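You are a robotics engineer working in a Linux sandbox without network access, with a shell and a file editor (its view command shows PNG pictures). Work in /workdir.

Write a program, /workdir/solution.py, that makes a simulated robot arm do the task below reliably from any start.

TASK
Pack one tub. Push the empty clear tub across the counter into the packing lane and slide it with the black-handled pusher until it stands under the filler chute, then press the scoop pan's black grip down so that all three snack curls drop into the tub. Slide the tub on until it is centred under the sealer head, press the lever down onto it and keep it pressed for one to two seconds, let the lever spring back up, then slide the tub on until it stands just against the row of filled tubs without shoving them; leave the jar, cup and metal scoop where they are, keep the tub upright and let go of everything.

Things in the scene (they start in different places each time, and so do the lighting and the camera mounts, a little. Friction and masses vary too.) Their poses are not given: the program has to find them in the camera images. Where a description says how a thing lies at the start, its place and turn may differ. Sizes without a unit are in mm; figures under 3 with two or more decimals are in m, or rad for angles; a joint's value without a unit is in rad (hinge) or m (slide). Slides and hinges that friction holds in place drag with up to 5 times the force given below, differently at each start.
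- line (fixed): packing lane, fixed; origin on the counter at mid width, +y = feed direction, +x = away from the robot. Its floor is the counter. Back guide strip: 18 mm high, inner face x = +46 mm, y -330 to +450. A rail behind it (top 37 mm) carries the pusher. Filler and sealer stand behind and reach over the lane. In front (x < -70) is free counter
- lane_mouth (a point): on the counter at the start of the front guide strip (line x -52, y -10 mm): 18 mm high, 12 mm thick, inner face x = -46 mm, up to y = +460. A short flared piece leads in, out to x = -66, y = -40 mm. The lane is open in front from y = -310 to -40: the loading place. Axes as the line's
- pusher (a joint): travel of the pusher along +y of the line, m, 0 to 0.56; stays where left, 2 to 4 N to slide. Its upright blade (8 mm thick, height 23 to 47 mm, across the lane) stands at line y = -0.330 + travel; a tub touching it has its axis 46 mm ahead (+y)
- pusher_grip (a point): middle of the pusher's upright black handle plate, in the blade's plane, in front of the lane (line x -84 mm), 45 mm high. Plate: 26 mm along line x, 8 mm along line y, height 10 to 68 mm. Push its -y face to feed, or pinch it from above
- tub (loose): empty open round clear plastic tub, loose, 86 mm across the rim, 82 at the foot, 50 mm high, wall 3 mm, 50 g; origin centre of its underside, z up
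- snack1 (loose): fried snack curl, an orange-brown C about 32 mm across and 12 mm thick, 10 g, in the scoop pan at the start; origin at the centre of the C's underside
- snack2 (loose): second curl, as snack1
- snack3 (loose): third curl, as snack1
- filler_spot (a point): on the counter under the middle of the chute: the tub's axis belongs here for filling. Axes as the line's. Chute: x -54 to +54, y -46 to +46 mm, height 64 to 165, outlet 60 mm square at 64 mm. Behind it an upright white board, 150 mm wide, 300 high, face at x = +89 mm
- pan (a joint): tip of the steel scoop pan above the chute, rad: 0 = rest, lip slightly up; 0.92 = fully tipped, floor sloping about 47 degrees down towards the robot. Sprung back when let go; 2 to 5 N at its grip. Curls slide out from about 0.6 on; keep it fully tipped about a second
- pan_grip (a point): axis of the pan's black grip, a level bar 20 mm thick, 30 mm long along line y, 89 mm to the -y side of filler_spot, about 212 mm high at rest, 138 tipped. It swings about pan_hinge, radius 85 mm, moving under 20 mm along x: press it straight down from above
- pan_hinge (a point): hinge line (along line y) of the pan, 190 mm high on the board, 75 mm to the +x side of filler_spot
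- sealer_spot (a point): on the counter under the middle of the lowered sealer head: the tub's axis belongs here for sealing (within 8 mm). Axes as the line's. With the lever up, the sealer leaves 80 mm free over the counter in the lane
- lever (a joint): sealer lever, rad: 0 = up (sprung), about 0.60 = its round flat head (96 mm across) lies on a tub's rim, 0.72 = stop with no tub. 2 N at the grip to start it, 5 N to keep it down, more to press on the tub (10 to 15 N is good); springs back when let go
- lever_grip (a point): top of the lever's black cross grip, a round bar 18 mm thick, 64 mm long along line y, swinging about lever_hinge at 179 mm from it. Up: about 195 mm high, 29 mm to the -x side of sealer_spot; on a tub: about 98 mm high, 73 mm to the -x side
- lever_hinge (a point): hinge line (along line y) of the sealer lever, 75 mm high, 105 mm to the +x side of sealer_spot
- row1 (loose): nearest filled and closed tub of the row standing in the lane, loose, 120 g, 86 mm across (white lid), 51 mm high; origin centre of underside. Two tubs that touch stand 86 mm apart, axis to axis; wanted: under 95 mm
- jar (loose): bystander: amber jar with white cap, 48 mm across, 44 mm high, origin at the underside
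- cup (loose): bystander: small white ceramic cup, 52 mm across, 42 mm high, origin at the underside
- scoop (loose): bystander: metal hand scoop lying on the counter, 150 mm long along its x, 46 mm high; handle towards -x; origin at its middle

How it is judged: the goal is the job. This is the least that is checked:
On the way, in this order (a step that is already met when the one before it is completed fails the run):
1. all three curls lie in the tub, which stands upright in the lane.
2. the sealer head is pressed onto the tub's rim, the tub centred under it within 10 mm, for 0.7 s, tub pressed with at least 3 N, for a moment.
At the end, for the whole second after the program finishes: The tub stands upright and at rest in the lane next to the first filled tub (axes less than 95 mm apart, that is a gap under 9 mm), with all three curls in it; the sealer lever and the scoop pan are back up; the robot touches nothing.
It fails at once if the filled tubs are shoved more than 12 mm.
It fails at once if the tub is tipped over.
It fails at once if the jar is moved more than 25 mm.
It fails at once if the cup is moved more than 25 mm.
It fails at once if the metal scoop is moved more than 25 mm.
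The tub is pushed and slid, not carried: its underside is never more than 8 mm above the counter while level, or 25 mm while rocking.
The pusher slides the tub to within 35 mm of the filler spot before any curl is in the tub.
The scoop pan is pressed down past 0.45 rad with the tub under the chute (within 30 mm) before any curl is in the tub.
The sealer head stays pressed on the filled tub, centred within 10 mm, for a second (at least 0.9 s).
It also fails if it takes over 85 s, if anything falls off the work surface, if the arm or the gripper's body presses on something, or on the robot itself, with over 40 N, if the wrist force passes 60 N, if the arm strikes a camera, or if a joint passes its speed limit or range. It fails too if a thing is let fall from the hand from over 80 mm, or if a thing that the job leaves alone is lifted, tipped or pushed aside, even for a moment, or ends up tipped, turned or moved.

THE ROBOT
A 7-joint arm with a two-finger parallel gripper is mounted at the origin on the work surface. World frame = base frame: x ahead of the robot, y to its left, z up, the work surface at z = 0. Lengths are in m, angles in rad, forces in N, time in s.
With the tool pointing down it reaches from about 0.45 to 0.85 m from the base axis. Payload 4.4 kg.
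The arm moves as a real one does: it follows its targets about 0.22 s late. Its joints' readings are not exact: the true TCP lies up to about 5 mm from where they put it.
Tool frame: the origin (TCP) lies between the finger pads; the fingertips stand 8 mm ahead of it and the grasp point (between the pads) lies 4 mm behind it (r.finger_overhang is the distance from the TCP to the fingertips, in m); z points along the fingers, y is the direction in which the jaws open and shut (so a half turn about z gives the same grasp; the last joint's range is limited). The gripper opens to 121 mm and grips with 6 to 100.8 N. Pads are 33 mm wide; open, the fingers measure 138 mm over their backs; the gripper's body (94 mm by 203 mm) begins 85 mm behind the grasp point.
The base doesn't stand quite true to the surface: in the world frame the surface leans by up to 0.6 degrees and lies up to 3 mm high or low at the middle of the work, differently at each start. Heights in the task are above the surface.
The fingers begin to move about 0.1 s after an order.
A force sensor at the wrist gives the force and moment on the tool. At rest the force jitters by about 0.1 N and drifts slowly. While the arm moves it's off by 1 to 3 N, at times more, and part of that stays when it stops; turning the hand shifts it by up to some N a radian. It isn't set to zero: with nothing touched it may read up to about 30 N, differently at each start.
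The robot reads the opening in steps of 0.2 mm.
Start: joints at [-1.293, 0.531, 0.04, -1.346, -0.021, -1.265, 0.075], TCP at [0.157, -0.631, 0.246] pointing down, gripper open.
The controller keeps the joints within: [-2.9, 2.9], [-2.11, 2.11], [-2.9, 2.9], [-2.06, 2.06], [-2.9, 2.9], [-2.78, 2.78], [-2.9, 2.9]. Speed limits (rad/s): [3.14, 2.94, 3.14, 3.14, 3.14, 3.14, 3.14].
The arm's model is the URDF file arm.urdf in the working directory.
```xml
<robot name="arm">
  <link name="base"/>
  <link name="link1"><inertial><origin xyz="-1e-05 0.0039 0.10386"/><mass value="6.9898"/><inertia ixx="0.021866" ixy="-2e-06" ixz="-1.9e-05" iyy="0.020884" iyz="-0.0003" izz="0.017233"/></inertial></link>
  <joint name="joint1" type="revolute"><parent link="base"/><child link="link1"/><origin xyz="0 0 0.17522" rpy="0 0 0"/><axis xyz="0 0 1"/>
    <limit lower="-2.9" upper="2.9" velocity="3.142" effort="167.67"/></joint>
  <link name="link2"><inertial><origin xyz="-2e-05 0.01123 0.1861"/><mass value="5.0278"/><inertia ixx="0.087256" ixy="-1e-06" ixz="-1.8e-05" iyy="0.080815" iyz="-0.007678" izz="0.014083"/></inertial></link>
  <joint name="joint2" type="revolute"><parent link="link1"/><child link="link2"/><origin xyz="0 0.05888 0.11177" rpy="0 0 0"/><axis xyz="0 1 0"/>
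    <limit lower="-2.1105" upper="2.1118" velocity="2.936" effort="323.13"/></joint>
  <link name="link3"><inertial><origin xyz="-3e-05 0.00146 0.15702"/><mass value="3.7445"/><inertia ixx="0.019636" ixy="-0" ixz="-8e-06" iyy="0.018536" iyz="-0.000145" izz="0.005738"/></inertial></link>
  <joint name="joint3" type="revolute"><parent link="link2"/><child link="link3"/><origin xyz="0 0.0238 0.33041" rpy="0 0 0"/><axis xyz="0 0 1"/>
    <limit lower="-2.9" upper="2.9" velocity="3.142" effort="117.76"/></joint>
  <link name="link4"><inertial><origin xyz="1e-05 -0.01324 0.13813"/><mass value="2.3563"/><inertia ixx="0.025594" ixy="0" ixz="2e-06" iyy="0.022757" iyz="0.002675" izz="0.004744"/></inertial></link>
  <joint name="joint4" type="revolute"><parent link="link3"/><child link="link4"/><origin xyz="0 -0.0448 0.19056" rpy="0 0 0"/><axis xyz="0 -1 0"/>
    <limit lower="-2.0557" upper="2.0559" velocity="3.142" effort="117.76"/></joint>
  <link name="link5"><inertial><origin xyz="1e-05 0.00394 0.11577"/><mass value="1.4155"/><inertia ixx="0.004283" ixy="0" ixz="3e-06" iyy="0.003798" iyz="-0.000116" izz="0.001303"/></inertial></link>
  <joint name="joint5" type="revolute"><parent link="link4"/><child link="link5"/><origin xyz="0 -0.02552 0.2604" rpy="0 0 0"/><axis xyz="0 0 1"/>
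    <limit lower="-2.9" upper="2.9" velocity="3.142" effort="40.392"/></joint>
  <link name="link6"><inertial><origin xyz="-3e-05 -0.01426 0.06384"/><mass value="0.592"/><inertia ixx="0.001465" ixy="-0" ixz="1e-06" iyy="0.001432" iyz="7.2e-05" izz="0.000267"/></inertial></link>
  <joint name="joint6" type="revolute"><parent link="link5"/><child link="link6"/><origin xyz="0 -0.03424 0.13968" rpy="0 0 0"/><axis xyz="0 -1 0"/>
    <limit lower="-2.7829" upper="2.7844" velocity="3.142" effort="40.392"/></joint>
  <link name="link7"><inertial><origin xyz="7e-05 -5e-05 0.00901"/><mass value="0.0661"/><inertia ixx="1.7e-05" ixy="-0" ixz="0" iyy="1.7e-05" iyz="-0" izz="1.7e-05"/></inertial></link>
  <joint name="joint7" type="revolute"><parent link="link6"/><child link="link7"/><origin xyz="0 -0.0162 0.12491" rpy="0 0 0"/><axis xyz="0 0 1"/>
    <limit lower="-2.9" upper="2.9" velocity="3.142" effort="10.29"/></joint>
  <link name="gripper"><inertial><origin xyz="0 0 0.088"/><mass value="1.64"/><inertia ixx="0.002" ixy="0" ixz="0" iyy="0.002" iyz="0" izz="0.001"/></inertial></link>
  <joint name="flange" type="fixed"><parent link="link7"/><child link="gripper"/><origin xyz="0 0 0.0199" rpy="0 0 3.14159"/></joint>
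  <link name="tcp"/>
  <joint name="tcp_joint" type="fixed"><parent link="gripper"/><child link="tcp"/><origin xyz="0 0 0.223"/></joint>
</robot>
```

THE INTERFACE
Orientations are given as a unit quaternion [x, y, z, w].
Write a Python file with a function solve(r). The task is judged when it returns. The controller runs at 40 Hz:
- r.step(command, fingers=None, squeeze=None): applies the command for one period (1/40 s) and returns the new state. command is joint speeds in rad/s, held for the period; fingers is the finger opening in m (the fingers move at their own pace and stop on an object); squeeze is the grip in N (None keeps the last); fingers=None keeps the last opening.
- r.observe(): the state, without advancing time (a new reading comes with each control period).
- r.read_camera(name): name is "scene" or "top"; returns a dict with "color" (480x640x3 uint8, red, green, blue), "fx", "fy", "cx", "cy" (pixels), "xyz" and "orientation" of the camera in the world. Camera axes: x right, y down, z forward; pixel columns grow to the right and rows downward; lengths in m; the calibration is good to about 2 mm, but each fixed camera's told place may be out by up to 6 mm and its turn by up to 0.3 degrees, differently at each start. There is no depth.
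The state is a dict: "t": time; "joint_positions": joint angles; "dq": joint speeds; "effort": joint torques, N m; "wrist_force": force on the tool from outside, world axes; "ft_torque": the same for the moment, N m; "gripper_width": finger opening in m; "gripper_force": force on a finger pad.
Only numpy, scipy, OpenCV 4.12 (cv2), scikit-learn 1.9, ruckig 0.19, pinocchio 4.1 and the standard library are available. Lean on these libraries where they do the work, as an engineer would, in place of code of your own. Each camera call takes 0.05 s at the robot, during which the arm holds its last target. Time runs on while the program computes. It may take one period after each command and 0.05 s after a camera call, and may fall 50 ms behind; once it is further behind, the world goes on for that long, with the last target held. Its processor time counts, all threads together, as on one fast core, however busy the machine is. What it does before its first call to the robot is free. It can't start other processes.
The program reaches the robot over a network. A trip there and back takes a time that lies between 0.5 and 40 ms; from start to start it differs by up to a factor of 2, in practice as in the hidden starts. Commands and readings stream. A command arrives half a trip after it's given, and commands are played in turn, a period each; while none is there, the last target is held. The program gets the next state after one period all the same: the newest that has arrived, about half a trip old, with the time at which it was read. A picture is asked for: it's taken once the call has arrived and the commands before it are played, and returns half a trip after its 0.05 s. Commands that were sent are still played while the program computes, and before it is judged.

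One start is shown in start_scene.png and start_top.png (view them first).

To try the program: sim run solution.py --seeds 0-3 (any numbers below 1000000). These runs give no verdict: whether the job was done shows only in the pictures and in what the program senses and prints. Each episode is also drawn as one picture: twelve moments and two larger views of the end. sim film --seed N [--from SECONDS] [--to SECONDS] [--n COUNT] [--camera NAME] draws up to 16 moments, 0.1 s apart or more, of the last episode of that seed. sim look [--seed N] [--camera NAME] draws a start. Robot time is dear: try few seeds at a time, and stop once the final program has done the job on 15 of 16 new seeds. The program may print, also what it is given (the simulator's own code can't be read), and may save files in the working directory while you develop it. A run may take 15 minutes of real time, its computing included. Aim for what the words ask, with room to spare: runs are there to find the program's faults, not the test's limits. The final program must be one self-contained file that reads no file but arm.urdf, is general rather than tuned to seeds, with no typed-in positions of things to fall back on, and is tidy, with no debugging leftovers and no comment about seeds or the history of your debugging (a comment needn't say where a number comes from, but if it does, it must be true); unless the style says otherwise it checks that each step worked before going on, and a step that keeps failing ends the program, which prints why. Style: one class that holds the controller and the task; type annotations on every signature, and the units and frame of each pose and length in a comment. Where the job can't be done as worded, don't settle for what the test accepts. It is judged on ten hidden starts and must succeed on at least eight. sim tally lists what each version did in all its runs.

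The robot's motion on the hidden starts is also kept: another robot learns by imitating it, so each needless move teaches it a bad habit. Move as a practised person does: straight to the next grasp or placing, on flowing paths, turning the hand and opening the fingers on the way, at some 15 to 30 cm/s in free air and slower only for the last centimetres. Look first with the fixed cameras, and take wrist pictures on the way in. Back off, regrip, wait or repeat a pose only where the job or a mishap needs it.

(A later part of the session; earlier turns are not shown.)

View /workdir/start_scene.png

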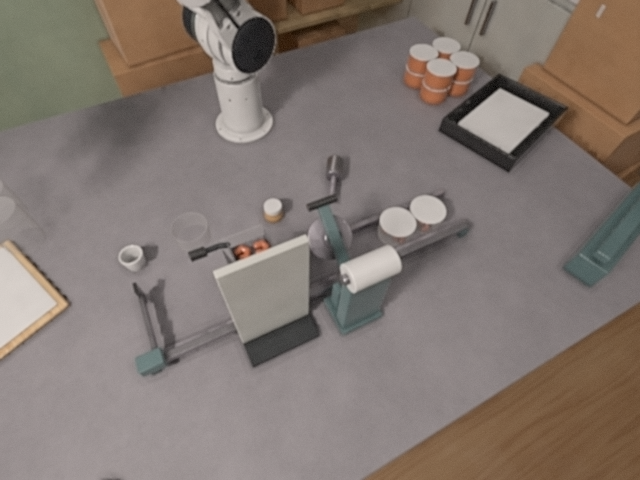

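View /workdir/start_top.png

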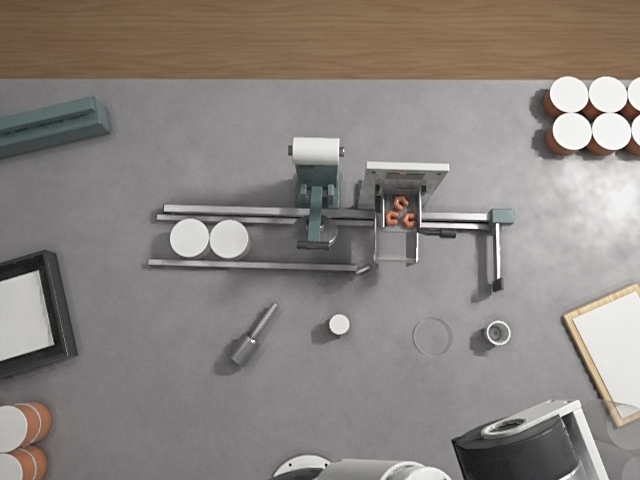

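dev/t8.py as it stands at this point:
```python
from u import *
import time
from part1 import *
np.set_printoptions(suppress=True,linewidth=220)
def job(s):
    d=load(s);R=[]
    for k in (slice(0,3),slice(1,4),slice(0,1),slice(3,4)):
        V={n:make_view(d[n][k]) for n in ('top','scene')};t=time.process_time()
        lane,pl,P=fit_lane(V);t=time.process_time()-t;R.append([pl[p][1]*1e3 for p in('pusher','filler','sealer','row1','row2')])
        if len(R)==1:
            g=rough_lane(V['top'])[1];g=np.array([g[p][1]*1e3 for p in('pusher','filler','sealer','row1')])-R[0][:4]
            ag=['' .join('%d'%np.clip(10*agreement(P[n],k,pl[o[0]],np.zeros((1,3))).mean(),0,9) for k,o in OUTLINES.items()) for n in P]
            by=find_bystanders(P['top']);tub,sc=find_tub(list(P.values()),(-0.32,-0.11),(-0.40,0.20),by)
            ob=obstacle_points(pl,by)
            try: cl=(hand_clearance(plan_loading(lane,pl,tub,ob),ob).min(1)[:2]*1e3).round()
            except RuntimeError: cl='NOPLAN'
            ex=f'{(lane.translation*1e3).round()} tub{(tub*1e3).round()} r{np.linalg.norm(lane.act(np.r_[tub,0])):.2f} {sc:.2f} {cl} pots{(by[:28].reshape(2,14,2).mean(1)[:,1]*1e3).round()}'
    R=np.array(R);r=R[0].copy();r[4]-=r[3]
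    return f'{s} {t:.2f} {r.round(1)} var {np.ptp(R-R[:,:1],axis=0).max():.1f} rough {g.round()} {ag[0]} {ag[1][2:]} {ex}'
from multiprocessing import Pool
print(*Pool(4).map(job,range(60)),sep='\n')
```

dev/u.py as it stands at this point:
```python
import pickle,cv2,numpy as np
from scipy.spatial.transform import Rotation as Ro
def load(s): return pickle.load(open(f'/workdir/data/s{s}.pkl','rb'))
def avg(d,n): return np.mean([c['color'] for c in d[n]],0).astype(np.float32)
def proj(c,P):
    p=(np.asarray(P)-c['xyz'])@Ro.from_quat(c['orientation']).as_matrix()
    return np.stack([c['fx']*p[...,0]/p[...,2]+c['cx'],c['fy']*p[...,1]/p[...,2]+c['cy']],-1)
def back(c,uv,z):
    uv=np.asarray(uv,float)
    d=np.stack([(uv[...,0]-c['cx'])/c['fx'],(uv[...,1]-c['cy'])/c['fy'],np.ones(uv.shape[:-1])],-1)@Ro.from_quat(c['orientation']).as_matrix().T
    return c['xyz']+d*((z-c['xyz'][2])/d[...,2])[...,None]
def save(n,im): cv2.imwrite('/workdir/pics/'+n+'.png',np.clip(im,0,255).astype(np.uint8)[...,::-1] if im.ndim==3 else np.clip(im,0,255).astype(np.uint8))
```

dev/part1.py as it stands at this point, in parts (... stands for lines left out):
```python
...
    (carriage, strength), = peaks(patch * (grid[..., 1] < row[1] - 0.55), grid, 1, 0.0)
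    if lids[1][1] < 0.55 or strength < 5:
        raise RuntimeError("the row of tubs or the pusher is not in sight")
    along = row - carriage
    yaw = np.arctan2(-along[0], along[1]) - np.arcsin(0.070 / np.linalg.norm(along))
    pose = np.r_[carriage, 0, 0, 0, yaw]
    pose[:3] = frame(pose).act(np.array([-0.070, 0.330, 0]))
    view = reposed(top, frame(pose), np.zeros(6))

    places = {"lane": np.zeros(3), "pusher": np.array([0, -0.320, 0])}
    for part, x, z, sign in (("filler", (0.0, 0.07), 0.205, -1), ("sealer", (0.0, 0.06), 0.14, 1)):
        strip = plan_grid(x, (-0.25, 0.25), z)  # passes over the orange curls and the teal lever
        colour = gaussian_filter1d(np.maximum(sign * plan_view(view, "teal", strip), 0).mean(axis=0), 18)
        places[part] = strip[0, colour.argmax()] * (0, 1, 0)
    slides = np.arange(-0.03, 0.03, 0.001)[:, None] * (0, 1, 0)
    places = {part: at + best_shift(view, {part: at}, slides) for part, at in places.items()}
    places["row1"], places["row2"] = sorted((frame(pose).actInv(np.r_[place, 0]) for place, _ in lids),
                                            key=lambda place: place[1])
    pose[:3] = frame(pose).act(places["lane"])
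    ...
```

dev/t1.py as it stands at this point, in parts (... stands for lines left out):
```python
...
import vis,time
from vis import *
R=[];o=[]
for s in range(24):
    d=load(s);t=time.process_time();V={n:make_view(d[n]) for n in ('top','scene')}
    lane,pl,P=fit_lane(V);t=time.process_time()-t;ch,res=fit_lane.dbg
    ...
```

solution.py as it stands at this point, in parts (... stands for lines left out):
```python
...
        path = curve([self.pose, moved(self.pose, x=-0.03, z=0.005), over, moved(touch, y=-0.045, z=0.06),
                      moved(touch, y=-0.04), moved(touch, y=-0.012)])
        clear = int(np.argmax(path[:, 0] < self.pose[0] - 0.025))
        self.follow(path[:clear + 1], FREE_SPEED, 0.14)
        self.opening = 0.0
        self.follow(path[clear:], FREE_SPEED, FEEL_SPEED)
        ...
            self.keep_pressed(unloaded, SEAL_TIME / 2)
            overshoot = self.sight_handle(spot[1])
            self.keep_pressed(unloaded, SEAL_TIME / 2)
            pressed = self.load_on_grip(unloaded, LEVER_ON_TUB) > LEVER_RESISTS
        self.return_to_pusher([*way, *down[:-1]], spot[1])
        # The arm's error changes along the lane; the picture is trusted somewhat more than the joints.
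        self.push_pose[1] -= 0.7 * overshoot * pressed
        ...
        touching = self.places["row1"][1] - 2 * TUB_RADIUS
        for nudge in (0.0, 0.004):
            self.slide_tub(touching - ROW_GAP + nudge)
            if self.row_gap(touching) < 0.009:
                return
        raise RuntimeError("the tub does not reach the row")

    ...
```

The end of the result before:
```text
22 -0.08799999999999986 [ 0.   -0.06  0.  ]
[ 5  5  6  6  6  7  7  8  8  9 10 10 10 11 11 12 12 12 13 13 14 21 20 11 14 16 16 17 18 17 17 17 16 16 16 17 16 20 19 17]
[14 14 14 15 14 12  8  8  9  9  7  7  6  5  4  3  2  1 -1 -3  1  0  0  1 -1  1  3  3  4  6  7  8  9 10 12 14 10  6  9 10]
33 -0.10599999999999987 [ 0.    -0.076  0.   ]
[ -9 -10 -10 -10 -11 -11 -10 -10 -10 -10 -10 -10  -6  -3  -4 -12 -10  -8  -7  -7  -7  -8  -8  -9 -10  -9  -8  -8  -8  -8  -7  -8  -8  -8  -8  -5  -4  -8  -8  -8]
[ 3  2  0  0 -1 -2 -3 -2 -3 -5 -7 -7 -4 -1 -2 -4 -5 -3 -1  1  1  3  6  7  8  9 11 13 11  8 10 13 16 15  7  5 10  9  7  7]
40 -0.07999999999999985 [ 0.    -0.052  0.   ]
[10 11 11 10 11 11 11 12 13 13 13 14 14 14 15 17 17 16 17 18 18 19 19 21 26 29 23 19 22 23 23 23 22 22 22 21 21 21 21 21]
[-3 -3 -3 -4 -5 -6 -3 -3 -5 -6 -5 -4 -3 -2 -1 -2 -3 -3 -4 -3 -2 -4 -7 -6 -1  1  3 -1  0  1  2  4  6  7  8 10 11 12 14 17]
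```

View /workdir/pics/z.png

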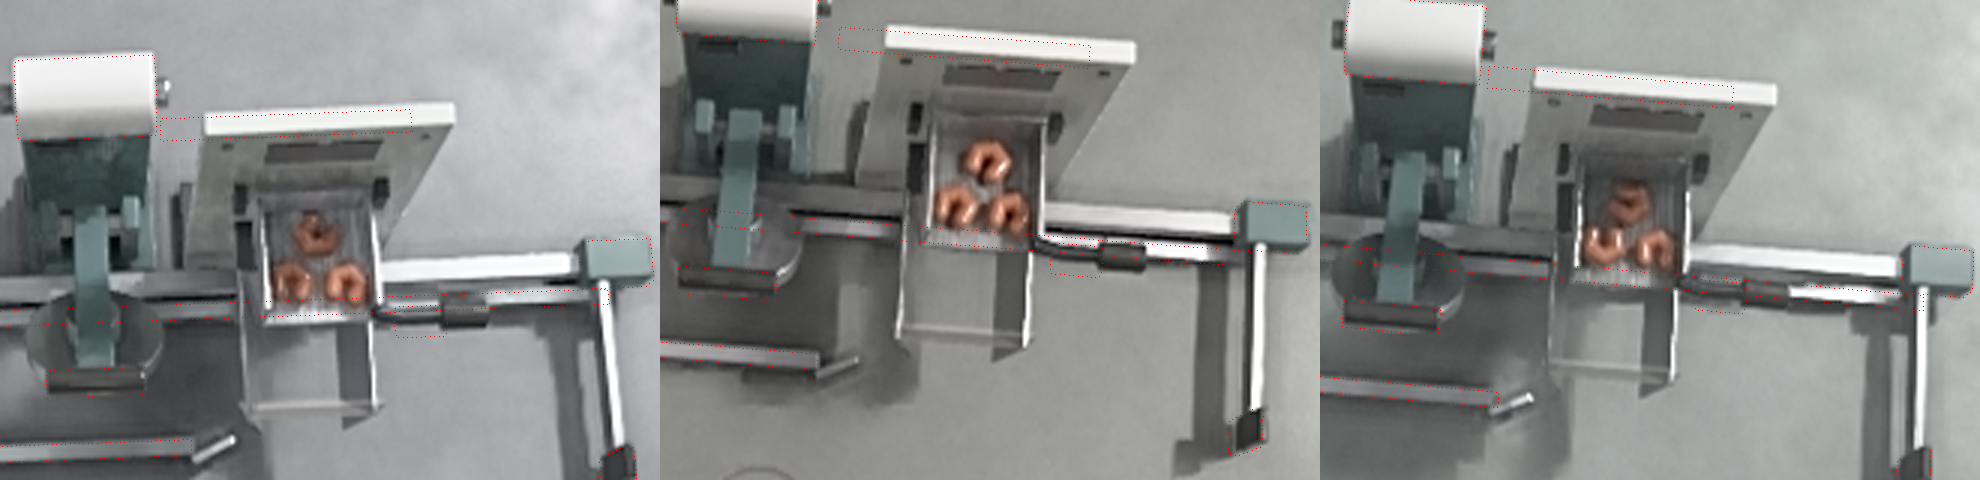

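```bash
cd /workdir; python3 - <<'E'
def rep(a,b):
    global s
    assert a in s,a
    s=s.replace(a,b)
s=open('dev/part1.py').read()
rep("""    slides = np.arange(-0.03, 0.03, 0.001)[:, None] * (0, 1, 0)
    places = {part: at + best_shift(view, {part: at}, slides) for part, at in places.items()}
""","""    shifts = plan_grid((-0.006, 0.007), (-0.020, 0.021), 0.0).reshape(-1, 3)
    places = {part: at + best_shift(view, {part: at}, shifts) * (0, 1, 0) for part, at in places.items()}
""")
rep("np.arcsin(0.070 /","np.arcsin(0.0685 /");rep("[-0.070, 0.330, 0]","[-0.0685, 0.330, 0]")
rep("""    along = row - carriage
    yaw = np.arctan2(-along[0], along[1]) - np.arcsin(0.0685 / np.linalg.norm(along))
    pose = np.r_[carriage, 0, 0, 0, yaw]
    pose[:3] = frame(pose).act(np.array([-0.0685, 0.330, 0]))""","""    along = row - carriage
    parked = np.array([0.0685, -0.330, 0])  # m, lane frame: the carriage near the start of its rail
    yaw = np.arctan2(-along[0], along[1]) - np.arcsin(parked[0] / np.linalg.norm(along))
    pose = np.r_[carriage, 0, 0, 0, yaw]
    pose[:3] = frame(pose).act(-parked)""")
rep('"pusher": np.array([0, -0.320, 0])}','"pusher": (parked - OUTLINES["carriage"][1].mean(axis=0)) * (0, 1, 0)}')
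open('dev/part1.py','w').write(s)
E
cd dev;export OMP_NUM_THREADS=1 OPENBLAS_NUM_THREADS=1; python3 t8.py | cut -c1-104; python3 -c "
from u import *
from part1 import *
E=[];K=[]
for s in range(60):
    d=load(s);V={n:make_view(d[n][:3]) for n in ('top','scene')};l,pl,P=fit_lane(V);e=[]
    for part, x, z, sign in (('filler', (0.0, 0.07), 0.205, -1), ('sealer', (0.0, 0.06), 0.14, 1)):
        strip = plan_grid(x, (-0.25, 0.25), z)
        c= gaussian_filter1d(np.maximum(sign * plan_view(P['top'], 'teal', strip), 0).mean(axis=0), 18);e.append(strip[0,c.argmax(),1]-pl[part][1])
    E.append(e)
    grid = plan_grid((0.35, 0.85), (-0.60, 0.62), TUB_HEIGHT);top=V['top']
    lids = peaks(bright_disc_score(plan_view(top, 'grey', grid), TUB_RADIUS), grid, 3, 0.06)
    teal = np.maximum(plan_view(top, 'teal', grid), 0);patch = cv2.blur(teal, (23, 17)) - cv2.blur(teal, (35, 29))
    c=peaks(patch * (grid[..., 1] < (lids[0][0][1]+lids[1][0][1])/2 - 0.55), grid, 2, 0.05);K.append([lids[1][1],lids[2][1],c[0][1],c[1][1]])
print(np.min(E,0),np.max(E,0),np.min(K,0),np.max(K,0))
"
```

```text
0 0.44 [-314.1  -87.9   57.9  286.4   88.4] var 0.2 rough [-4. -4. -4. -2.] 9695985899 64877888 [531. -5
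1 0.39 [-312.8 -101.1   64.4  296.8   88.1] var 0.2 rough [ 1. -1. -0.  0.] 9675966999 35966598 [614.  3
2 0.41 [-316.2  -95.2   68.7  302.2   88.6] var 0.2 rough [0. 1. 1. 2.] 9585966999 65977889 [627. -12.  
3 0.38 [-321.5 -100.2   85.   293.4   88. ] var 0.3 rough [-1. -2. -1. -2.] 9596986899 75978778 [590.   
4 0.46 [-322.  -102.2   84.4  290.3   88. ] var 0.2 rough [2. 0. 2. 0.] 9595977899 74978878 [588. -33.  
5 0.44 [-311.1 -104.3   62.6  300.8   88.5] var 0.2 rough [ 1.  0. -1. -2.] 9555748999 45978788 [617.  1
6 0.31 [-320.4  -95.7   58.5  291.2   88. ] var 0.2 rough [-2. -0.  1. -1.] 9384965799 65776878 [583. -2
7 0.42 [-312.4  -89.7   58.8  290.    88.7] var 0.1 rough [ 0. -0. -1.  1.] 9596975899 65978888 [619. -5
8 0.42 [-319.  -101.4   61.   281.4   87.9] var 0.2 rough [-1. -1.  1. -0.] 9685965899 64967788 [533.  4
9 0.27 [-317.3  -86.5   79.   302.3   88.1] var 0.1 rough [1. 2. 3. 0.] 9586887799 55977589 [577.  43.  
10 0.38 [-327.3 -111.9   79.5  284.6   88.4] var 0.3 rough [3. 2. 2. 2.] 9585985899 64977788 [609. -10. 
11 0.39 [-308.7  -84.9   63.1  293.5   88. ] var 0.3 rough [ 1.  1.  1. -1.] 9595986799 75988788 [593.  
12 0.39 [-312.5 -107.    84.1  302.8   87.9] var 0.1 rough [ 2.  1. -0. -0.] 9475849999 54887588 [613. -
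13 0.36 [-311.   -87.5   77.7  305.    88.2] var 0.1 rough [-3. -2.  0.  0.] 9574987899 44968588 [589.  
14 0.45 [-310.3  -97.9   82.5  276.1   88. ] var 0.1 rough [-2. -0. -1. -1.] 8595898999 53957788 [529. -
15 0.45 [-324.3  -89.6   65.3  283.8   88.7] var 0.3 rough [ 0. -0.  1.  1.] 9675877899 24967688 [624.  
16 0.45 [-310.1 -112.6   65.3  286.8   87.8] var 0.1 rough [ 0. -1.  1. -1.] 9575888999 44988788 [598. -
17 0.46 [-319.1 -105.5   66.8  298.9   88.4] var 0.2 rough [ 1. -1. -1. -1.] 9684956899 65878888 [541. -
18 0.39 [-326.7  -99.2   72.9  278.2   88.5] var 0.2 rough [3. 1. 3. 2.] 9585857899 64947688 [632.   7. 
19 0.39 [-312.8  -94.    56.9  291.1   88.5] var 0.3 rough [-1. -2. -1. -1.] 9575987899 55978788 [615.  
20 0.43 [-323.4 -109.8   76.   294.5   87.7] var 0.2 rough [1. 2. 2. 0.] 9575988899 35978788 [594.  90. 
21 0.41 [-329.7  -84.1   75.9  290.3   88.1] var 0.5 rough [-2. -4. -2. -2.] 9575985699 55978688 [584.  
22 0.43 [-315.7  -85.1   60.4  286.9   88. ] var 0.3 rough [-2. -1. -0. -3.] 9484943899 64776888 [560. -
23 0.57 [-319.9  -87.4   76.   275.9   88. ] var 0.3 rough [-2. -3.  0. -2.] 9575987799 45978888 [592.  
24 0.38 [-323.4  -98.8   67.   296.    88.5] var 0.3 rough [ 1. -1. -1. -0.] 9635986899 35978889 [565.  
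25 0.40 [-311.2 -108.2   59.9  293.9   87.7] var 0.1 rough [5. 4. 2. 0.] 9564958999 44977788 [603. -69. 
26 0.41 [-314.9  -97.9   82.8  279.9   88.1] var 0.2 rough [ 3.  2.  1. -1.] 9495987899 24978789 [595.  
27 0.29 [-324.9  -91.3   81.4  292.9   88.3] var 0.2 rough [-1. -1.  1.  1.] 9685925899 65868888 [612.  
28 0.40 [-315.2 -105.3   64.6  296.5   88.2] var 0.4 rough [-3. -3. -1. -0.] 9585976899 75877788 [593. -
29 0.46 [-328.4 -111.7   67.   304.8   87.8] var 0.4 rough [4. 6. 5. 3.] 9595997899 65978788 [595.   3. 
30 0.46 [-312.3  -87.7   73.9  278.6   87.9] var 0.1 rough [4. 4. 4. 1.] 9565637999 14978688 [616.  10. 
31 0.39 [-322.5 -113.9   70.   304.8   88.4] var 0.2 rough [-1. -2. -0. -1.] 9586977999 54978688 [632.  
32 0.29 [-311.5  -85.5   82.6  304.1   88. ] var 0.2 rough [-1. -3. -1. -0.] 9686958799 65978688 [618. -
33 0.41 [-328.2 -102.8   58.2  287.3   88. ] var 0.2 rough [-2. -3. -2. -2.] 9685986999 65978889 [609. -
34 0.45 [-318.1  -89.7   65.4  297.    87.9] var 0.3 rough [ 0. -0.  1. -0.] 9574975899 65877888 [551. -
35 0.38 [-326.  -116.3   58.9  282.2   88.3] var 0.2 rough [-2. -4. -3. -1.] 9594988799 64978788 [538. -
36 0.46 [-323.5  -98.9   74.2  283.5   88.1] var 0.4 rough [-1.  1.  2. -1.] 9584996999 74988889 [581. -
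37 0.47 [-313.1  -99.    75.4  275.3   87.6] var 0.4 rough [-1. -1. -1. -2.] 9595945899 64867888 [583. -
38 0.46 [-326.9 -112.2   75.2  292.7   87.8] var 0.3 rough [-1. -2. -1. -2.] 9585888999 54938788 [558. -
39 0.44 [-315.7  -91.8   62.4  299.1   88.4] var 0.1 rough [-0. -0. -0. -1.] 9675997899 34967788 [571.  
40 0.44 [-325.1  -85.2   67.6  288.6   87.7] var 0.2 rough [3. 5. 4. 2.] 9484975899 75878789 [613. -81. 
41 0.45 [-322.4 -102.1   74.4  286.2   87.8] var 0.3 rough [0. 0. 2. 2.] 9574977899 45977788 [591. -16. 
42 0.48 [-328.5  -86.6   65.3  280.3   88.3] var 0.2 rough [-3. -5. -3. -1.] 9485767899 45958688 [636.  
43 0.39 [-324.8 -108.5   83.2  275.8   88.2] var 0.2 rough [-1. -2. -1. -1.] 9695988999 64978788 [ 552. 
44 0.36 [-323.5  -87.3   81.5  284.5   87.9] var 0.2 rough [ 4.  3.  2. -0.] 9585997899 55978788 [586.  
45 0.32 [-312.1  -89.3   59.7  287.9   88. ] var 0.3 rough [-2. -1.  0. -0.] 9485975799 44877888 [605.  
46 0.42 [-324.8 -111.1   81.9  289.9   88. ] var 0.3 rough [5. 5. 2. 0.] 9596997899 74978778 [546. -26. 
47 0.36 [-327.  -103.4   58.2  303.9   87.8] var 0.1 rough [-1. -1. -0. -1.] 9685935899 65978789 [641. -
48 0.35 [-322.1  -86.1   80.2  297.2   87.8] var 0.3 rough [4. 2. 2. 0.] 9586987999 65978888 [599. -46. 
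49 0.29 [-326.8 -116.4   65.6  291.8   88.7] var 0.2 rough [ 1. -2.  0. -0.] 9585978899 64978788 [615.  
50 0.55 [-320.8  -96.3   65.5  282.4   88.3] var 0.6 rough [ 3.  0. -1. -0.] 9685985899 64977878 [543. -
51 0.39 [-318.9 -105.8   74.9  286.4   87.7] var 0.3 rough [-1. -0.  1. -1.] 9575985799 54866788 [595.  
52 0.42 [-321.7  -85.4   81.1  281.    88.1] var 0.2 rough [ 2.  1.  1. -1.] 9595986899 74878889 [587. -
53 0.39 [-317.5  -94.2   57.7  299.3   88.2] var 0.3 rough [ 2.  0.  0. -0.] 9585996999 55978788 [587.  
54 0.40 [-324.3 -102.2   79.1  293.4   88.2] var 0.3 rough [ 0.  0. -1.  0.] 9594985899 75978888 [ 513. 
55 0.30 [-316.6  -90.7   72.5  292.7   87.9] var 0.2 rough [ 1.  1. -1.  0.] 9585867799 64967588 [635. -
56 0.55 [-319.7 -105.5   73.3  297.1   88.1] var 0.4 rough [-0. -1.  1. -1.] 9586987899 45978689 [619.  
57 0.35 [-315.8 -110.2   79.   295.5   88. ] var 0.3 rough [-0. -2. -1. -2.] 9596977799 74977689 [552. -
58 0.40 [-325.6 -111.9   54.1  300.1   88.3] var 0.1 rough [4. 2. 2. 1.] 9564888899 34878687 [559.  23. 
59 0.45 [-322.7 -107.6   61.   282.7   87.8] var 0.1 rough [ 1. -0.  1. -0.] 9585975999 75978889 [599. -
[-0.00218208 -0.01089773] [0.00229495 0.00079676] [ 0.76488227  0.32089376 11.22474003  0.20384783] [ 0.85515511  0.60183895 27.0793457   5.75716877]
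```

```bash
cd /workdir; python3 - <<'E'
def rep(a,b):
    global s
    assert a in s,a
    s=s.replace(a,b)
s=open('dev/part1.py').read()
rep("(-0.020, 0.021)","(-0.022, 0.023)")
open('dev/part1.py','w').write(s)
s=open('dev/part2.py').read()
rep("FREE_SPEED, 0.14)","FREE_SPEED, 0.12)")
rep("""            pressed = self.load_on_grip(unloaded, LEVER_ON_TUB) > LEVER_RESISTS
""","""            force = self.load_on_grip(unloaded, LEVER_ON_TUB)
            pressed = force > LEVER_RESISTS
            print(f"Lever held with {force:.1f} N, tub {1000 * overshoot:+.1f} mm from the sealer's centre.")
""")
rep("""            if self.row_gap(touching) < 0.009:
""","""            gap = self.row_gap(touching)
            if gap < 0.009:
                print(f"Tub packed, about {1000 * max(gap, 0):.0f} mm from the row.")
""")
open('dev/part2.py','w').write(s)
E
cat dev/part1.py dev/part2.py > solution.py;export OMP_NUM_THREADS=1 OPENBLAS_NUM_THREADS=1; sed -i 's/for s in range(24)/for s in range(60)/' dev/t5.py; (cd dev; python3 t5.py >/dev/null); sed -i 's/for i in range(24)\]+.*\]): print/for i in range(60)]): print/; s/err+=str/_=str/' dev/mock.py; python3 dev/mock.py | sed -n '21,60p' | cut -c1-200; cat solution.py
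```

```text
Lever held with 12.0 N, tub +0.0 mm from the sealer's centre.
Tub packed, about 3 mm from the row.
Lever held with 12.0 N, tub +0.0 mm from the sealer's centre.
Tub packed, about 3 mm from the row.
Lever held with 12.0 N, tub +0.0 mm from the sealer's centre.
Tub packed, about 3 mm from the row.
Lever held with 12.0 N, tub +0.0 mm from the sealer's centre.
Tub packed, about 3 mm from the row.
Lever held with 12.0 N, tub +0.0 mm from the sealer's centre.
Tub packed, about 3 mm from the row.
Lever held with 12.0 N, tub +0.0 mm from the sealer's centre.
Tub packed, about 3 mm from the row.
Lever held with 12.0 N, tub +0.0 mm from the sealer's centre.
Tub packed, about 3 mm from the row.
Lever held with 12.0 N, tub +0.0 mm from the sealer's centre.
Tub packed, about 3 mm from the row.
Lever held with 12.0 N, tub +0.0 mm from the sealer's centre.
Tub packed, about 3 mm from the row.
Lever held with 12.0 N, tub +0.0 mm from the sealer's centre.
Tub packed, about 3 mm from the row.
Lever held with 12.0 N, tub +0.0 mm from the sealer's centre.
Tub packed, about 3 mm from the row.
Lever held with 12.0 N, tub +0.0 mm from the sealer's centre.
Tub packed, about 3 mm from the row.
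Lever held with 12.0 N, tub +0.0 mm from the sealer's centre.
Tub packed, about 3 mm from the row.
Lever held with 12.0 N, tub +0.0 mm from the sealer's centre.
Tub packed, about 3 mm from the row.
Lever held with 12.0 N, tub +0.0 mm from the sealer's centre.
Tub packed, about 3 mm from the row.
Lever held with 12.0 N, tub +0.0 mm from the sealer's centre.
Tub packed, about 3 mm from the row.
Lever held with 12.0 N, tub +0.0 mm from the sealer's centre.
Tub packed, about 3 mm from the row.
Lever held with 12.0 N, tub +0.0 mm from the sealer's centre.
Tub packed, about 3 mm from the row.
Lever held with 12.0 N, tub +0.0 mm from the sealer's centre.
Tub packed, about 3 mm from the row.
Lever held with 12.0 N, tub +0.0 mm from the sealer's centre.
Tub packed, about 3 mm from the row.
"""Pack one tub: push it into the lane, fill it, seal it and feed it up to the row.

Units: m, rad, N, s. "World" is the robot's base frame. The "lane frame" is the packing line's: origin
on the counter, +x away from the robot, +y the feed direction, z up. A "hand pose" is six numbers in
the lane frame: the point between the fingertips (x, y, z), then turns about z, x and y applied in that
order to a hand that points down with its flat side facing +x.
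"""
from __future__ import annotations

import itertools
from functools import partial
from typing import Any, Callable, Sequence

import cv2
import numpy as np
import pinocchio as pin
import ruckig
from scipy.interpolate import BSpline, CubicSpline
from scipy.ndimage import gaussian_filter1d, map_coordinates
from scipy.optimize import least_squares
from scipy.spatial.distance import cdist
from scipy.spatial.transform import Rotation

Array = np.ndarray
View = dict[str, Any]  # a picture with its pinhole model; "R" and "p" (m) place the camera in some frame

# Scene dimensions, m. Positions have the lane's axes.
TUB_RADIUS, TUB_HEIGHT = 0.043, 0.050
TUB_AT_BACK_STRIP = 0.0043  # lane x of a tub's axis when it touches the back strip
TUB_AHEAD_OF_BLADE = 0.0465
ROW_GAP = 0.003  # left between the new tub and the row
PAN_HINGE, PAN_ARM, PAN_GRIP_RADIUS = np.array([0.075, -0.089, 0.190]), 0.085, 0.010  # from filler_spot
LEVER_HINGE, LEVER_ARM, LEVER_GRIP_RADIUS = np.array([0.105, 0.0, 0.075]), 0.179, 0.009  # from sealer_spot
# Elevation of each grip's axis as seen from its hinge, rad.
PAN_UP, PAN_TIPPED = 0.262, 0.262 - 0.92
LEVER_UP, LEVER_ON_TUB = 0.679, 0.679 - 0.60
CELL = 0.002  # m, cell of the plan views

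# Robot.
PERIOD = 1 / 40  # s
LAG = 9  # periods by which the readings trail the commands
STIFFNESS = 8000.0  # N/m, of the arm when it presses down
ELBOW_SWIVEL = -1.1  # rad, joint 3: with the elbow out to the side the hand can come nearer the base
SHOULDER = np.array([0.0, 0.0, 0.287])  # m, world
WRIST_HEIGHT = 0.376  # m, from the fingertips back to the wrist
NEAREST_WRIST = 0.430  # m, least distance of the wrist from the shoulder
PAD_HALF_WIDTH, FINGER_THICKNESS = 0.0165, 0.008  # m
CRADLE = 0.050  # m, finger opening for pushing the tub at two points of its wall
# Boxes round the hand: (centre, half size), m, from the fingertips with z towards the wrist.
HAND = [(np.array([0.0, 0.0, 0.052]), np.array([PAD_HALF_WIDTH, CRADLE / 2 + 0.011, 0.052])),  # fingers
        (np.array([0.0, 0.0, 0.167]), np.array([0.030, 0.102, 0.064])),     # body
        (np.array([-0.047, 0.0, 0.116]), np.array([0.018, 0.020, 0.020])),  # camera on the body
        (np.array([0.0, 0.0, 0.330]), np.array([0.060, 0.060, 0.100]))]     # wrist

FREE_SPEED, SLIDE_SPEED, FEEL_SPEED = 0.26, 0.13, 0.035  # m/s: in free air, moving the tub, feeling for a grip
ACCELERATION, JERK = 0.6, 4.0  # m/s^2, m/s^3
FORCE_LIMIT = 45.0  # N, above this the hand is jammed
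SEAL_FORCE, SEAL_TIME = 12.0, 1.2  # N at the lever's grip; s, besides one picture and the release
LEVER_RESISTS = 8.0  # N at the lever's grip, more than its spring alone gives
TRIES = 3


# ---------------------------------------------------------------- shapes and pictures

def box(x: Sequence[float], y: Sequence[float], z: Sequence[float]) -> Array:
    """Corners of a box (or flat rectangle) with the given bounds, m."""
    return np.array(list(itertools.product(x, y, z)))


def circle(radius: float, count: int = 32) -> Array:
    """Plane points on a circle about the origin, m."""
    angle = np.linspace(0, 2 * np.pi, count, endpoint=False)
    return radius * np.c_[np.cos(angle), np.sin(angle)]


def disc(radius: float, z: float) -> Array:
    """Edge of a level disc about the z axis at height z, m."""
    return np.array([(u, v, z) for u, v in circle(radius)])


def bar(x: float, y: Sequence[float], z: float, radius: float) -> Array:
    """End circles of a round bar lying along y with its axis through (x, z), m."""
    return np.array([(x + u, end, z + v) for end in y for u, v in circle(radius, 16)])


# Convex shapes whose outlines the cameras see: (part that carries it, corner points in m with the
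# lane's axes and the part's origin, picture channel, +1 if brighter than its surroundings or -1).
OUTLINES = {
    "front strip": ("lane", box((-0.058, -0.046), (-0.010, 0.460), (0.018,)), "grey", 1),
    "back strip": ("lane", box((0.046, 0.058), (-0.330, 0.450), (0.018,)), "grey", 1),
    "handle": ("pusher", box((-0.097, -0.071), (-0.004, 0.004), (0.010, 0.068)), "grey", -1),
    "carriage": ("pusher", box((0.055, 0.086), (-0.0355, 0.0115), (0.033, 0.054)), "teal", 1),
    "board top": ("filler", box((0.089, 0.103), (-0.075, 0.075), (0.300,)), "grey", 1),
    "pan grip": ("filler", bar(-0.007, (-0.104, -0.074), 0.212, 0.010), "grey", -1),
    "lever grip": ("sealer", bar(-0.034, (-0.032, 0.032), 0.187, 0.009), "grey", -1),
    "film roll": ("sealer", bar(0.150, (-0.045, 0.045), 0.216, 0.026), "grey", 1),
    "first lid": ("row1", disc(TUB_RADIUS, 0.051), "grey", 1),
    "second lid": ("row2", disc(TUB_RADIUS, 0.051), "grey", 1),
}


def make_view(shots: list[dict[str, Any]]) -> View:
    """Average shots of one camera into grey and teal-versus-orange channels; posed in the world."""
    shot = shots[0]
    red, green, blue = cv2.split(sum(s["color"].astype(np.float32) for s in shots) / len(shots))
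    total = red + green + blue
    teal = 600 * (green + blue - 2 * red) / (total + 30)
    return {"grey": total / 3, "teal": teal - np.median(teal[::8, ::8]),
            "f": np.array([shot["fx"], shot["fy"]]), "c": np.array([shot["cx"], shot["cy"]]),
            "R": Rotation.from_quat(shot["orientation"]).as_matrix(), "p": np.array(shot["xyz"])}


def frame(pose: Array) -> pin.SE3:
    """Transform for a position (m) followed by a rotation vector (rad)."""
    return pin.SE3(pin.exp3(pose[3:]), pose[:3])


def reposed(view: View, lane: pin.SE3, error: Array) -> View:
    """A world-posed view posed in the lane frame, with its mount corrected by error (m, rad; world)."""
    return {**view, "R": lane.rotation.T @ pin.exp3(error[3:]) @ view["R"],
            "p": lane.actInv(view["p"] + error[:3])}


def project(view: View, points: Array) -> Array:
    """Pixels (column, row) of points given in m in the view's frame."""
    local = (points - view["p"]) @ view["R"]
    return view["f"] * local[..., :2] / local[..., 2:] + view["c"]


def sample(image: Array, pixels: Array) -> Array:
    """Values of the image at fractional pixels (column, row)."""
    return map_coordinates(image, [pixels[..., 1], pixels[..., 0]], order=1, mode="nearest")


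def plan_grid(x: Sequence[float], y: Sequence[float], z: float) -> Array:
    """Level grid of points between the given bounds at height z, m."""
    gx, gy = np.meshgrid(np.arange(*x, CELL), np.arange(*y, CELL), indexing="ij")
    return np.dstack([gx, gy, np.full_like(gx, z)])


def plan_view(view: View, channel: str, grid: Array) -> Array:
    """The picture redrawn on a grid of points (m, the view's frame)."""
    return cv2.remap(view[channel], project(view, grid).astype(np.float32), None, cv2.INTER_CUBIC,
                     borderMode=cv2.BORDER_REPLICATE)


def peaks(score: Array, grid: Array, count: int, apart: float) -> list[tuple[Array, float]]:
    """The best grid points (x, y in m) with their scores, at least `apart` m from each other."""
    found = []
    for _ in range(count):
        cell = np.unravel_index(score.argmax(), score.shape)
        found.append((grid[cell][:2], float(score[cell])))
        score = np.where(np.linalg.norm(grid - grid[cell], axis=-1) < apart, -np.inf, score)
    return found


def ring_kernel(radius: float, width: float) -> tuple[Array, Array, Array]:
    """Weights of a ring of that radius (m) and width (cells) on the plan grid, and its outward normal."""
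    half = int(radius / CELL) + 4
    i, j = np.mgrid[-half:half + 1, -half:half + 1].astype(np.float32)
    distance = np.hypot(i, j) + 1e-6
    weight = np.exp(-0.5 * ((distance - radius / CELL) / width) ** 2)
    return weight / weight.sum(), i / distance, j / distance


def bright_disc_score(plan: Array, radius: float) -> Array:
    """Share of a circle of that radius (m) about each cell along which the plan darkens outward."""
    gi, gj = np.gradient(cv2.GaussianBlur(plan, (0, 0), 0.8))
    size = np.hypot(gi, gj) + 4
    weight, ni, nj = ring_kernel(radius, 0.7)
    return -cv2.filter2D(gi / size, -1, weight * ni) - cv2.filter2D(gj / size, -1, weight * nj)


def ring_score(plan: Array, radius: float, faint: float) -> Array:
    """How well edges of either sign, down to `faint` levels per cell, follow a circle (m) about each cell."""
    gi, gj = np.gradient(cv2.GaussianBlur(plan, (0, 0), 0.6))
    energy = gi ** 2 + gj ** 2 + faint ** 2
    weight, ni, nj = ring_kernel(radius, 1.2)
    return (cv2.filter2D((gi ** 2 - gj ** 2) / energy, -1, weight * (ni ** 2 - nj ** 2))
            + cv2.filter2D(2 * gi * gj / energy, -1, weight * 2 * ni * nj))


def outline(view: View, corners: Array) -> tuple[Array, Array]:
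    """Points (m, the view's frame) along a convex shape's outline, and outward pixel normals."""
    pixels = project(view, corners)
    hull = cv2.convexHull(pixels.astype(np.float32), returnPoints=False).ravel()
    hull = np.r_[hull, hull[0]]
    sides = np.diff(pixels[hull], axis=0)
    length = np.linalg.norm(sides, axis=1)
    arc = np.r_[0, np.cumsum(length)]
    at = np.arange(0.5, arc[-1], 1.5)
    side = np.searchsorted(arc, at) - 1
    points = np.column_stack([np.interp(at, arc, axis) for axis in corners[hull].T])
    return points, sides[side, ::-1] * (1, -1) / length[side, None]


def contrast(image: Array, pixels: Array, normals: Array) -> Array:
    """How much brighter the image is just inside than just outside each outline pixel."""
    return sample(image, pixels - 0.75 * normals) - sample(image, pixels + 0.75 * normals)


def agreement(view: View, name: str, place: Array, shifts: Array) -> Array:
    """Per shift and outline point, how clearly (-1 to 1) a shape shows at place + shift (m, lane frame)."""
    _, corners, channel, sign = OUTLINES[name]
    points, normals = outline(view, corners + place)
    return np.tanh(sign * contrast(view[channel], project(view, points + shifts[:, None]), normals) / 25)


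def best_shift(view: View, places: dict[str, Array], shifts: Array) -> Array:
    """The one of the shifts that best lays the placed parts over the picture (all m, lane frame)."""
    score = sum(agreement(view, name, places[part], shifts).sum(axis=1)
                for name, (part, *_) in OUTLINES.items() if part in places)
    return shifts[score.argmax()]


def match_edges(view: View, places: dict[str, Array], reach: float) -> list[tuple]:
    """Pair outline points (m, part frames) with the strongest edge within `reach` pixels of each."""
    offsets = np.arange(-reach, reach + 0.01, 0.25)
    matches = []
    for part, corners, channel, sign in OUTLINES.values():
        if part in places:
            points, normals = outline(view, corners + places[part])
            pixels = project(view, points)
            step = sign * contrast(view[channel], pixels + offsets[:, None, None] * normals, normals)
            top = step.max(axis=0)
            crest = np.maximum(step - 0.6 * top, 1e-9)
            edges = pixels + (offsets @ crest / crest.sum(axis=0))[:, None] * normals
            clear = (top > 8) & (np.maximum(step[0], step[-1]) < 0.9 * top)
            matches.append((part, points[clear] - places[part], edges[clear], normals[clear]))
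    return matches


def rough_lane(top: View) -> tuple[Array, dict[str, Array]]:
    """First guess at the lane's pose (m, rad; world) and its parts' origins (m, lane frame)."""
    grid = plan_grid((0.35, 0.85), (-0.60, 0.62), TUB_HEIGHT)  # the counter within reach, world
    lids = peaks(bright_disc_score(plan_view(top, "grey", grid), TUB_RADIUS), grid, 2, 0.06)
    row = np.mean([place for place, _ in lids], axis=0)
    teal = np.maximum(plan_view(top, "teal", grid), 0)
    patch = cv2.blur(teal, (23, 17)) - cv2.blur(teal, (35, 29))
    (carriage, strength), = peaks(patch * (grid[..., 1] < row[1] - 0.55), grid, 1, 0.0)
    if lids[1][1] < 0.55 or strength < 5:
        raise RuntimeError("the row of tubs or the pusher is not in sight")
    along = row - carriage
    parked = np.array([0.0685, -0.330, 0])  # m, lane frame: the carriage near the start of its rail
    yaw = np.arctan2(-along[0], along[1]) - np.arcsin(parked[0] / np.linalg.norm(along))
    pose = np.r_[carriage, 0, 0, 0, yaw]
    pose[:3] = frame(pose).act(-parked)
    view = reposed(top, frame(pose), np.zeros(6))

    places = {"lane": np.zeros(3), "pusher": (parked - OUTLINES["carriage"][1].mean(axis=0)) * (0, 1, 0)}
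    for part, x, z, sign in (("filler", (0.0, 0.07), 0.205, -1), ("sealer", (0.0, 0.06), 0.14, 1)):
        strip = plan_grid(x, (-0.25, 0.25), z)  # passes over the orange curls and the teal lever
< truncated lines 293-559 >
...)
        self.pose = pose
        if np.linalg.norm(self.states[-1]["wrist_force"] - self.states[0]["wrist_force"]) > FORCE_LIMIT:
            raise RuntimeError("the hand is jammed against something")

    def follow(self, path: Array, speed: float, end_speed: float = 0.0,
               until: Callable[[], bool] | None = None) -> bool:
        """Follow closely spaced hand poses at up to `speed` (m/s); True if `until` cut the move short.

        The move starts at the speed at which the last one ended, so that moves flow into each other.
        """
        steps = np.diff(path, axis=0) * (1, 1, 1, 0.15, 0.15, 0.15)  # a radian counts as 0.15 m
        along = np.r_[0, np.cumsum(np.linalg.norm(steps, axis=1))]
        spline, swivel = CubicSpline(along, path), self.swivel
        limits, timing = ruckig.InputParameter(1), ruckig.Trajectory(1)
        limits.current_velocity, limits.target_velocity = [self.speed], [end_speed]
        limits.current_position, limits.target_position = [0.0], [along[-1]]
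        limits.max_velocity, limits.max_acceleration, limits.max_jerk = [speed], [ACCELERATION], [JERK]
        ruckig.Ruckig(1).calculate(limits, timing)
        for time in np.linspace(0, timing.duration, max(round(timing.duration / PERIOD), 1) + 1)[1:]:
            distance = timing.at_time(time)[0][0]
            self.swivel = swivel + (ELBOW_SWIVEL - swivel) * np.sin(np.pi / 2 * distance / along[-1])
            self.command(spline(distance))
            if until is not None and until():
                self.speed = 0.0
                return True
        self.speed = end_speed
        return False

    def move(self, via: Sequence[Array], speed: float, end_speed: float = 0.0,
             until: Callable[[], bool] | None = None) -> bool:
        """Move to the last of the hand poses, rounding off the others; speeds in m/s."""
        return self.follow(curve([self.pose, *via]), speed, end_speed, until)

    def hold(self, seconds: float) -> None:
        """Keep the commanded pose."""
        for _ in range(round(seconds / PERIOD)):
            self.command(self.pose)

    def feel(self, direction: Array, distance: float, thing: str) -> Array:
        """Move slowly (distance in m, lane axes) into a thing that gives way; the hand pose at first touch."""
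        since = len(self.states) + LAG // 2
        self.move([moved(self.pose, *(distance * direction))], FEEL_SPEED, FEEL_SPEED)
        resistance = -self.forces(since) @ direction
        split = 1 + int(np.cumsum(resistance - resistance.mean())[:-1].argmin())
        free, loaded = np.median(resistance[:split]), np.median(resistance[split:])
        if loaded - free < 1.0:
            raise RuntimeError(f"{thing} was not felt")
        return self.measured(since + split)

    def shift_lane(self, shift: Array) -> None:
        """Move the lane frame (m, along its axes) to where the hand has felt it to be."""
        self.lane = self.lane * pin.SE3(np.eye(3), shift)
        self.pose = moved(self.pose, *-shift)

    def look(self, name: str) -> View:
        """A new picture from a fixed camera, posed in the lane frame."""
        fitted = self.views[name]
        return {**make_view([self.robot.read_camera(name)]), "R": fitted["R"], "p": fitted["p"]}

    # ------------------------------------------------------------ task

    def survey(self) -> Array:
        """Find everything in the pictures; returns the hand poses that push the tub into the lane."""
        views = {name: make_view([self.robot.read_camera(name) for _ in range(3)]) for name in ("top", "scene")}
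        self.lane, self.places, self.views = fit_lane(views)
        self.pose = self.hand_pose(self.sent[-1])
        bystanders = find_bystanders(self.views["top"])
        tub, score = find_tub(list(self.views.values()), (-0.32, -0.11), (-0.40, 0.20), bystanders)
        if score < 0.3:
            raise RuntimeError("the empty tub is not in sight")
        return plan_loading(self.lane, self.places, tub, obstacle_points(self.places, bystanders))

    def load(self, path: Array) -> None:
        """Come down behind the tub and push it along the hand poses until it meets the back strip."""
        ahead = np.array([np.cos(path[0, 3]), np.sin(path[0, 3])])
        behind = moved(path[0], *(-0.018 * ahead))
        above = moved(behind, z=0.13)
        # Swing round the base on the way, so that the wrist stays outside the arm's inner reach.
        middle = (self.pose + above) / 2
        outward = middle[:2] - self.lane.actInv(SHOULDER)[:2]
        outward /= np.linalg.norm(outward)
        for bulge in np.arange(0, 0.2, 0.01):
            approach = curve([self.pose, moved(middle, *(bulge * outward)), above, moved(behind, z=0.04),
                              behind, path[0]])
            if wrist_room(self.lane, approach[:60]).min() > 0.01:
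                break
        self.follow(approach, FREE_SPEED, 0.05)

        near = np.flatnonzero(path[:, 0] < path[-1, 0] - 0.008)[-1]
        self.follow(path[:near + 1], SLIDE_SPEED, 0.011)
        sliding = np.median(self.forces(-20)[:, 0])
        if not self.move([path[-1], path[-1], moved(path[-1], x=0.018)], 0.011,
                         until=lambda: sliding - self.forces(-1)[0, 0] > 3):
            raise RuntimeError("the tub did not arrive at the back strip")
        self.shift_lane(np.array([self.measured()[0] - path[-1, 0], 0, 0]))

    def choose_push_pose(self) -> Array:
        """Hand pose for the pusher (tub at lane y = 0), leaning away from the chute as far as reach allows."""
        behind_tub = TUB_AHEAD_OF_BLADE + 0.004 + FINGER_THICKNESS
        first, last = self.places["pusher"][1], self.places["row1"][1] - 2 * TUB_RADIUS
        for lean in np.arange(-0.16, 0.0, 0.01):
            # The wrist trails, so one fingertip edge does the pushing; it passes above the bystanders.
            pose = np.array([-0.090, -behind_tub, 0.054, 0.0, 0.14, lean])
            if wrist_room(self.lane, np.linspace(moved(pose, y=first), moved(pose, y=last))).min() > -0.008:
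                break
        return pose

    def take_pusher(self) -> None:
        """Leave the tub, close the fingers, come down behind the pusher's handle and feel where it is."""
        self.push_pose = self.choose_push_pose()
        touch = moved(self.push_pose, y=self.places["pusher"][1] + TUB_AHEAD_OF_BLADE)
        over = (moved(self.pose, x=-0.06) + touch) / 2
        over[1:3] = self.pose[1], 0.115
        path = curve([self.pose, moved(self.pose, x=-0.03, z=0.005), over, moved(touch, y=-0.045, z=0.06),
                      moved(touch, y=-0.04), moved(touch, y=-0.012)])
        clear = int(np.argmax(path[:, 0] < self.pose[0] - 0.025))
        self.follow(path[:clear + 1], FREE_SPEED, 0.12)
        self.opening = 0.0
        self.follow(path[clear:], FREE_SPEED, FEEL_SPEED)
        self.push_pose[1] += self.feel(np.array([0, 1, 0]), 0.034, "the pusher's handle")[1] - touch[1]

    def slide_tub(self, y: float) -> None:
        """Push the handle until the tub's axis stands at lane y (m)."""
        goal = moved(self.push_pose, y=y)
        if goal[1] - self.pose[1] > 0.03:
            if self.speed == 0:
                self.move([moved(self.pose, y=0.007)], 0.05, 0.05)
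            self.move([moved(goal, y=-0.003)], SLIDE_SPEED, 0.015)
        # The arm yields to the pusher's drag by some millimetres, so the readings decide where to stop.
        if not self.move([moved(goal, y=0.015)], 0.015,
                         until=lambda: self.measured()[1] + self.pending()[1] >= goal[1]):
            raise RuntimeError("the pusher is stuck")
        self.hold(0.15)

    def way_to_grip(self, top: Array) -> list[Array]:
        """Hand poses from the pusher's handle up in front of the lane and down to the hand pose on a grip."""
        back = moved(self.pose, y=-0.02)
        rise = moved(back, z=top[2] + 0.02 - back[2])
        return [back, moved(back, z=0.06), rise, moved(top, z=0.035), top]

    def return_to_pusher(self, way: Sequence[Array], y: float) -> None:
        """Retrace hand poses and stop just behind the handle, with the tub at lane y (m)."""
        self.move([*way[::-1], moved(self.push_pose, y=y - 0.005)], 0.20)

    def load_on_grip(self, unloaded: Array, elevation: float) -> float:
        """Force (N) that swings a grip at that elevation (rad) down; unloaded is the free reading (N)."""
        return (self.forces(-1)[0] - unloaded) @ (np.sin(elevation), 0, np.cos(elevation))

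    def pan_is_empty(self) -> bool:
        """Whether the top camera shows no curl on the raised pan's floor."""
        floor = self.places["filler"] + plan_grid((0.004, 0.070), (-0.036, 0.036), 0.205)
        return not shows_curls(self.look("top"), floor)

    def tip_pan(self) -> None:
        """Press the pan's grip fully down, keep it there, let it up and return to the pusher."""
        arc = partial(grip_arc, self.places["filler"] + PAN_HINGE, PAN_ARM, PAN_GRIP_RADIUS)
        down = arc(np.linspace(PAN_UP, PAN_TIPPED + 0.03, 8))
        last = arc(PAN_TIPPED - np.array([0.005, 0.05, 0.1]))
        way = self.way_to_grip(moved(down[0], z=0.008))
        self.move(way, FREE_SPEED, FEEL_SPEED)
        unloaded = np.median(self.forces(-20), axis=0)
        touch = self.feel(np.array([0, 0, -1]), 0.028, "the pan's grip")
        self.shift_lane(np.array([0, 0, touch[2] - down[0, 2]]))
        self.move(down[down[:, 2] < self.pose[2] - 0.004], 0.07, 0.012)
        self.move(last, 0.012, until=lambda: (self.measured()[2] + self.pending()[2] <= last[0, 2]
                                              or self.load_on_grip(unloaded, PAN_TIPPED) > 7))
        self.hold(1.1)
        self.return_to_pusher([*way, *down[1:-1]], self.places["filler"][1])

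    def fill(self) -> None:
        """Tip the pan until it is empty."""
        for _ in range(TRIES):
            self.tip_pan()
            if self.pan_is_empty():
                return
        raise RuntimeError("curls stay in the pan")

    def sight_handle(self, y: float) -> float:
        """How far (m) past lane y (m) the tub stands, going by the pusher's handle; 0 if that is hidden."""
        shifts = np.arange(-0.006, 0.0061, 0.0005)[:, None] * (0, 1, 0)
        place = np.array([0, y - TUB_AHEAD_OF_BLADE, 0])
        score = agreement(self.look("scene"), "handle", place, shifts).mean(axis=1)
        clear = score.max() > max(0.2, score[0], score[-1])
        return shifts[score.argmax(), 1] if clear else 0.0

    def keep_pressed(self, unloaded: Array, seconds: float) -> None:
        """Keep the sealing force on the lever; unloaded is the free force reading (N, lane axes)."""
        for _ in range(round(seconds / PERIOD)):
            coming = self.load_on_grip(unloaded, LEVER_ON_TUB) - STIFFNESS * self.pending()[2]
            self.command(moved(self.pose, z=0.3 * (coming - SEAL_FORCE) / STIFFNESS))

    def press_lever(self) -> bool:
        """Press the lever onto the tub, let it up and return to the pusher; True if the tub took the force."""
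        spot = self.places["sealer"]
        arc = partial(grip_arc, spot + LEVER_HINGE, LEVER_ARM, LEVER_GRIP_RADIUS)
        down = arc(np.linspace(LEVER_UP, LEVER_ON_TUB + 0.005, 10))
        way = self.way_to_grip(moved(down[0], z=0.004))
        self.move(way, FREE_SPEED, 0.05)
        unloaded = np.median(self.forces(-20), axis=0)
        self.move(down, 0.10, 0.005)
        # The search ends well short of the lever's own stop, so only a tub can resist it.
        pressed = self.move(arc(LEVER_ON_TUB - np.array([0.03, 0.07])), 0.005,
                            until=lambda: self.load_on_grip(unloaded, LEVER_ON_TUB) > LEVER_RESISTS)
        overshoot = 0.0
        if pressed:
            self.keep_pressed(unloaded, SEAL_TIME / 2)
            overshoot = self.sight_handle(spot[1])
            self.keep_pressed(unloaded, SEAL_TIME / 2)
            force = self.load_on_grip(unloaded, LEVER_ON_TUB)
            pressed = force > LEVER_RESISTS
            print(f"Lever held with {force:.1f} N, tub {1000 * overshoot:+.1f} mm from the sealer's centre.")
        self.return_to_pusher([*way, *down[:-1]], spot[1])
        # The arm's error changes along the lane; the picture is trusted somewhat more than the joints.
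        self.push_pose[1] -= 0.7 * overshoot * pressed
        return pressed

    def check_sprung_back(self) -> None:
        """Make sure that the scene camera shows the pan's and the lever's grip in their raised places."""
        views = self.look("scene"), self.views["scene"]
        for grip in ("pan grip", "lever grip"):
            place = self.places[OUTLINES[grip][0]]
            now, first = (agreement(view, grip, place, np.zeros((1, 3))).mean() for view in views)
            if now < 0.15 * first:
                raise RuntimeError(f"the {grip} did not spring back")

    def seal(self) -> None:
        """Press the lever until the tub has taken the sealing force."""
        if not any(self.press_lever() for _ in range(TRIES)):
            raise RuntimeError("the sealer head does not press on the tub")
        self.check_sprung_back()

    def row_gap(self, touching: float) -> float:
        """Gap (m) from the filled tub to the row in a picture; touching is its lane y (m) at no gap."""
        view = self.look("scene")
        if not shows_curls(view, plan_grid((-0.04, 0.04), (touching - 0.05, touching + 0.04), 0.012)):
            raise RuntimeError("no filled tub is in sight next to the row")
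        tub, _ = find_tub([view], (-0.004, 0.005), (touching - 0.016, touching + 0.009),
                          self.places["row1"][None, :2])
        return touching - tub[1]

    def close_up_to_row(self) -> None:
        """Slide the tub up to the row, with one small nudge more if a picture shows it short."""
        touching = self.places["row1"][1] - 2 * TUB_RADIUS
        for nudge in (0.0, 0.004):
            self.slide_tub(touching - ROW_GAP + nudge)
            gap = self.row_gap(touching)
            if gap < 0.009:
                print(f"Tub packed, about {1000 * max(gap, 0):.0f} mm from the row.")
                return
        raise RuntimeError("the tub does not reach the row")

    def let_go(self) -> None:
        """Draw the hand back and up from the pusher's handle."""
        self.move([moved(self.pose, y=-0.02), moved(self.pose, x=-0.01, y=-0.025, z=0.05)], FREE_SPEED)
        self.hold(LAG * PERIOD)

    def run(self) -> None:
        """Do the whole job."""
        self.load(self.survey())
        self.take_pusher()
        self.slide_tub(self.places["filler"][1])
        self.fill()
        self.slide_tub(self.places["sealer"][1])
        self.seal()
        try:
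            self.close_up_to_row()
        finally:
            self.let_go()


def solve(r: Any) -> None:
    """Pack one tub, or print why the job had to stop."""
    try:
        TubPacker(r).run()
    except RuntimeError as reason:
        print(f"Stopped: {reason}")
```

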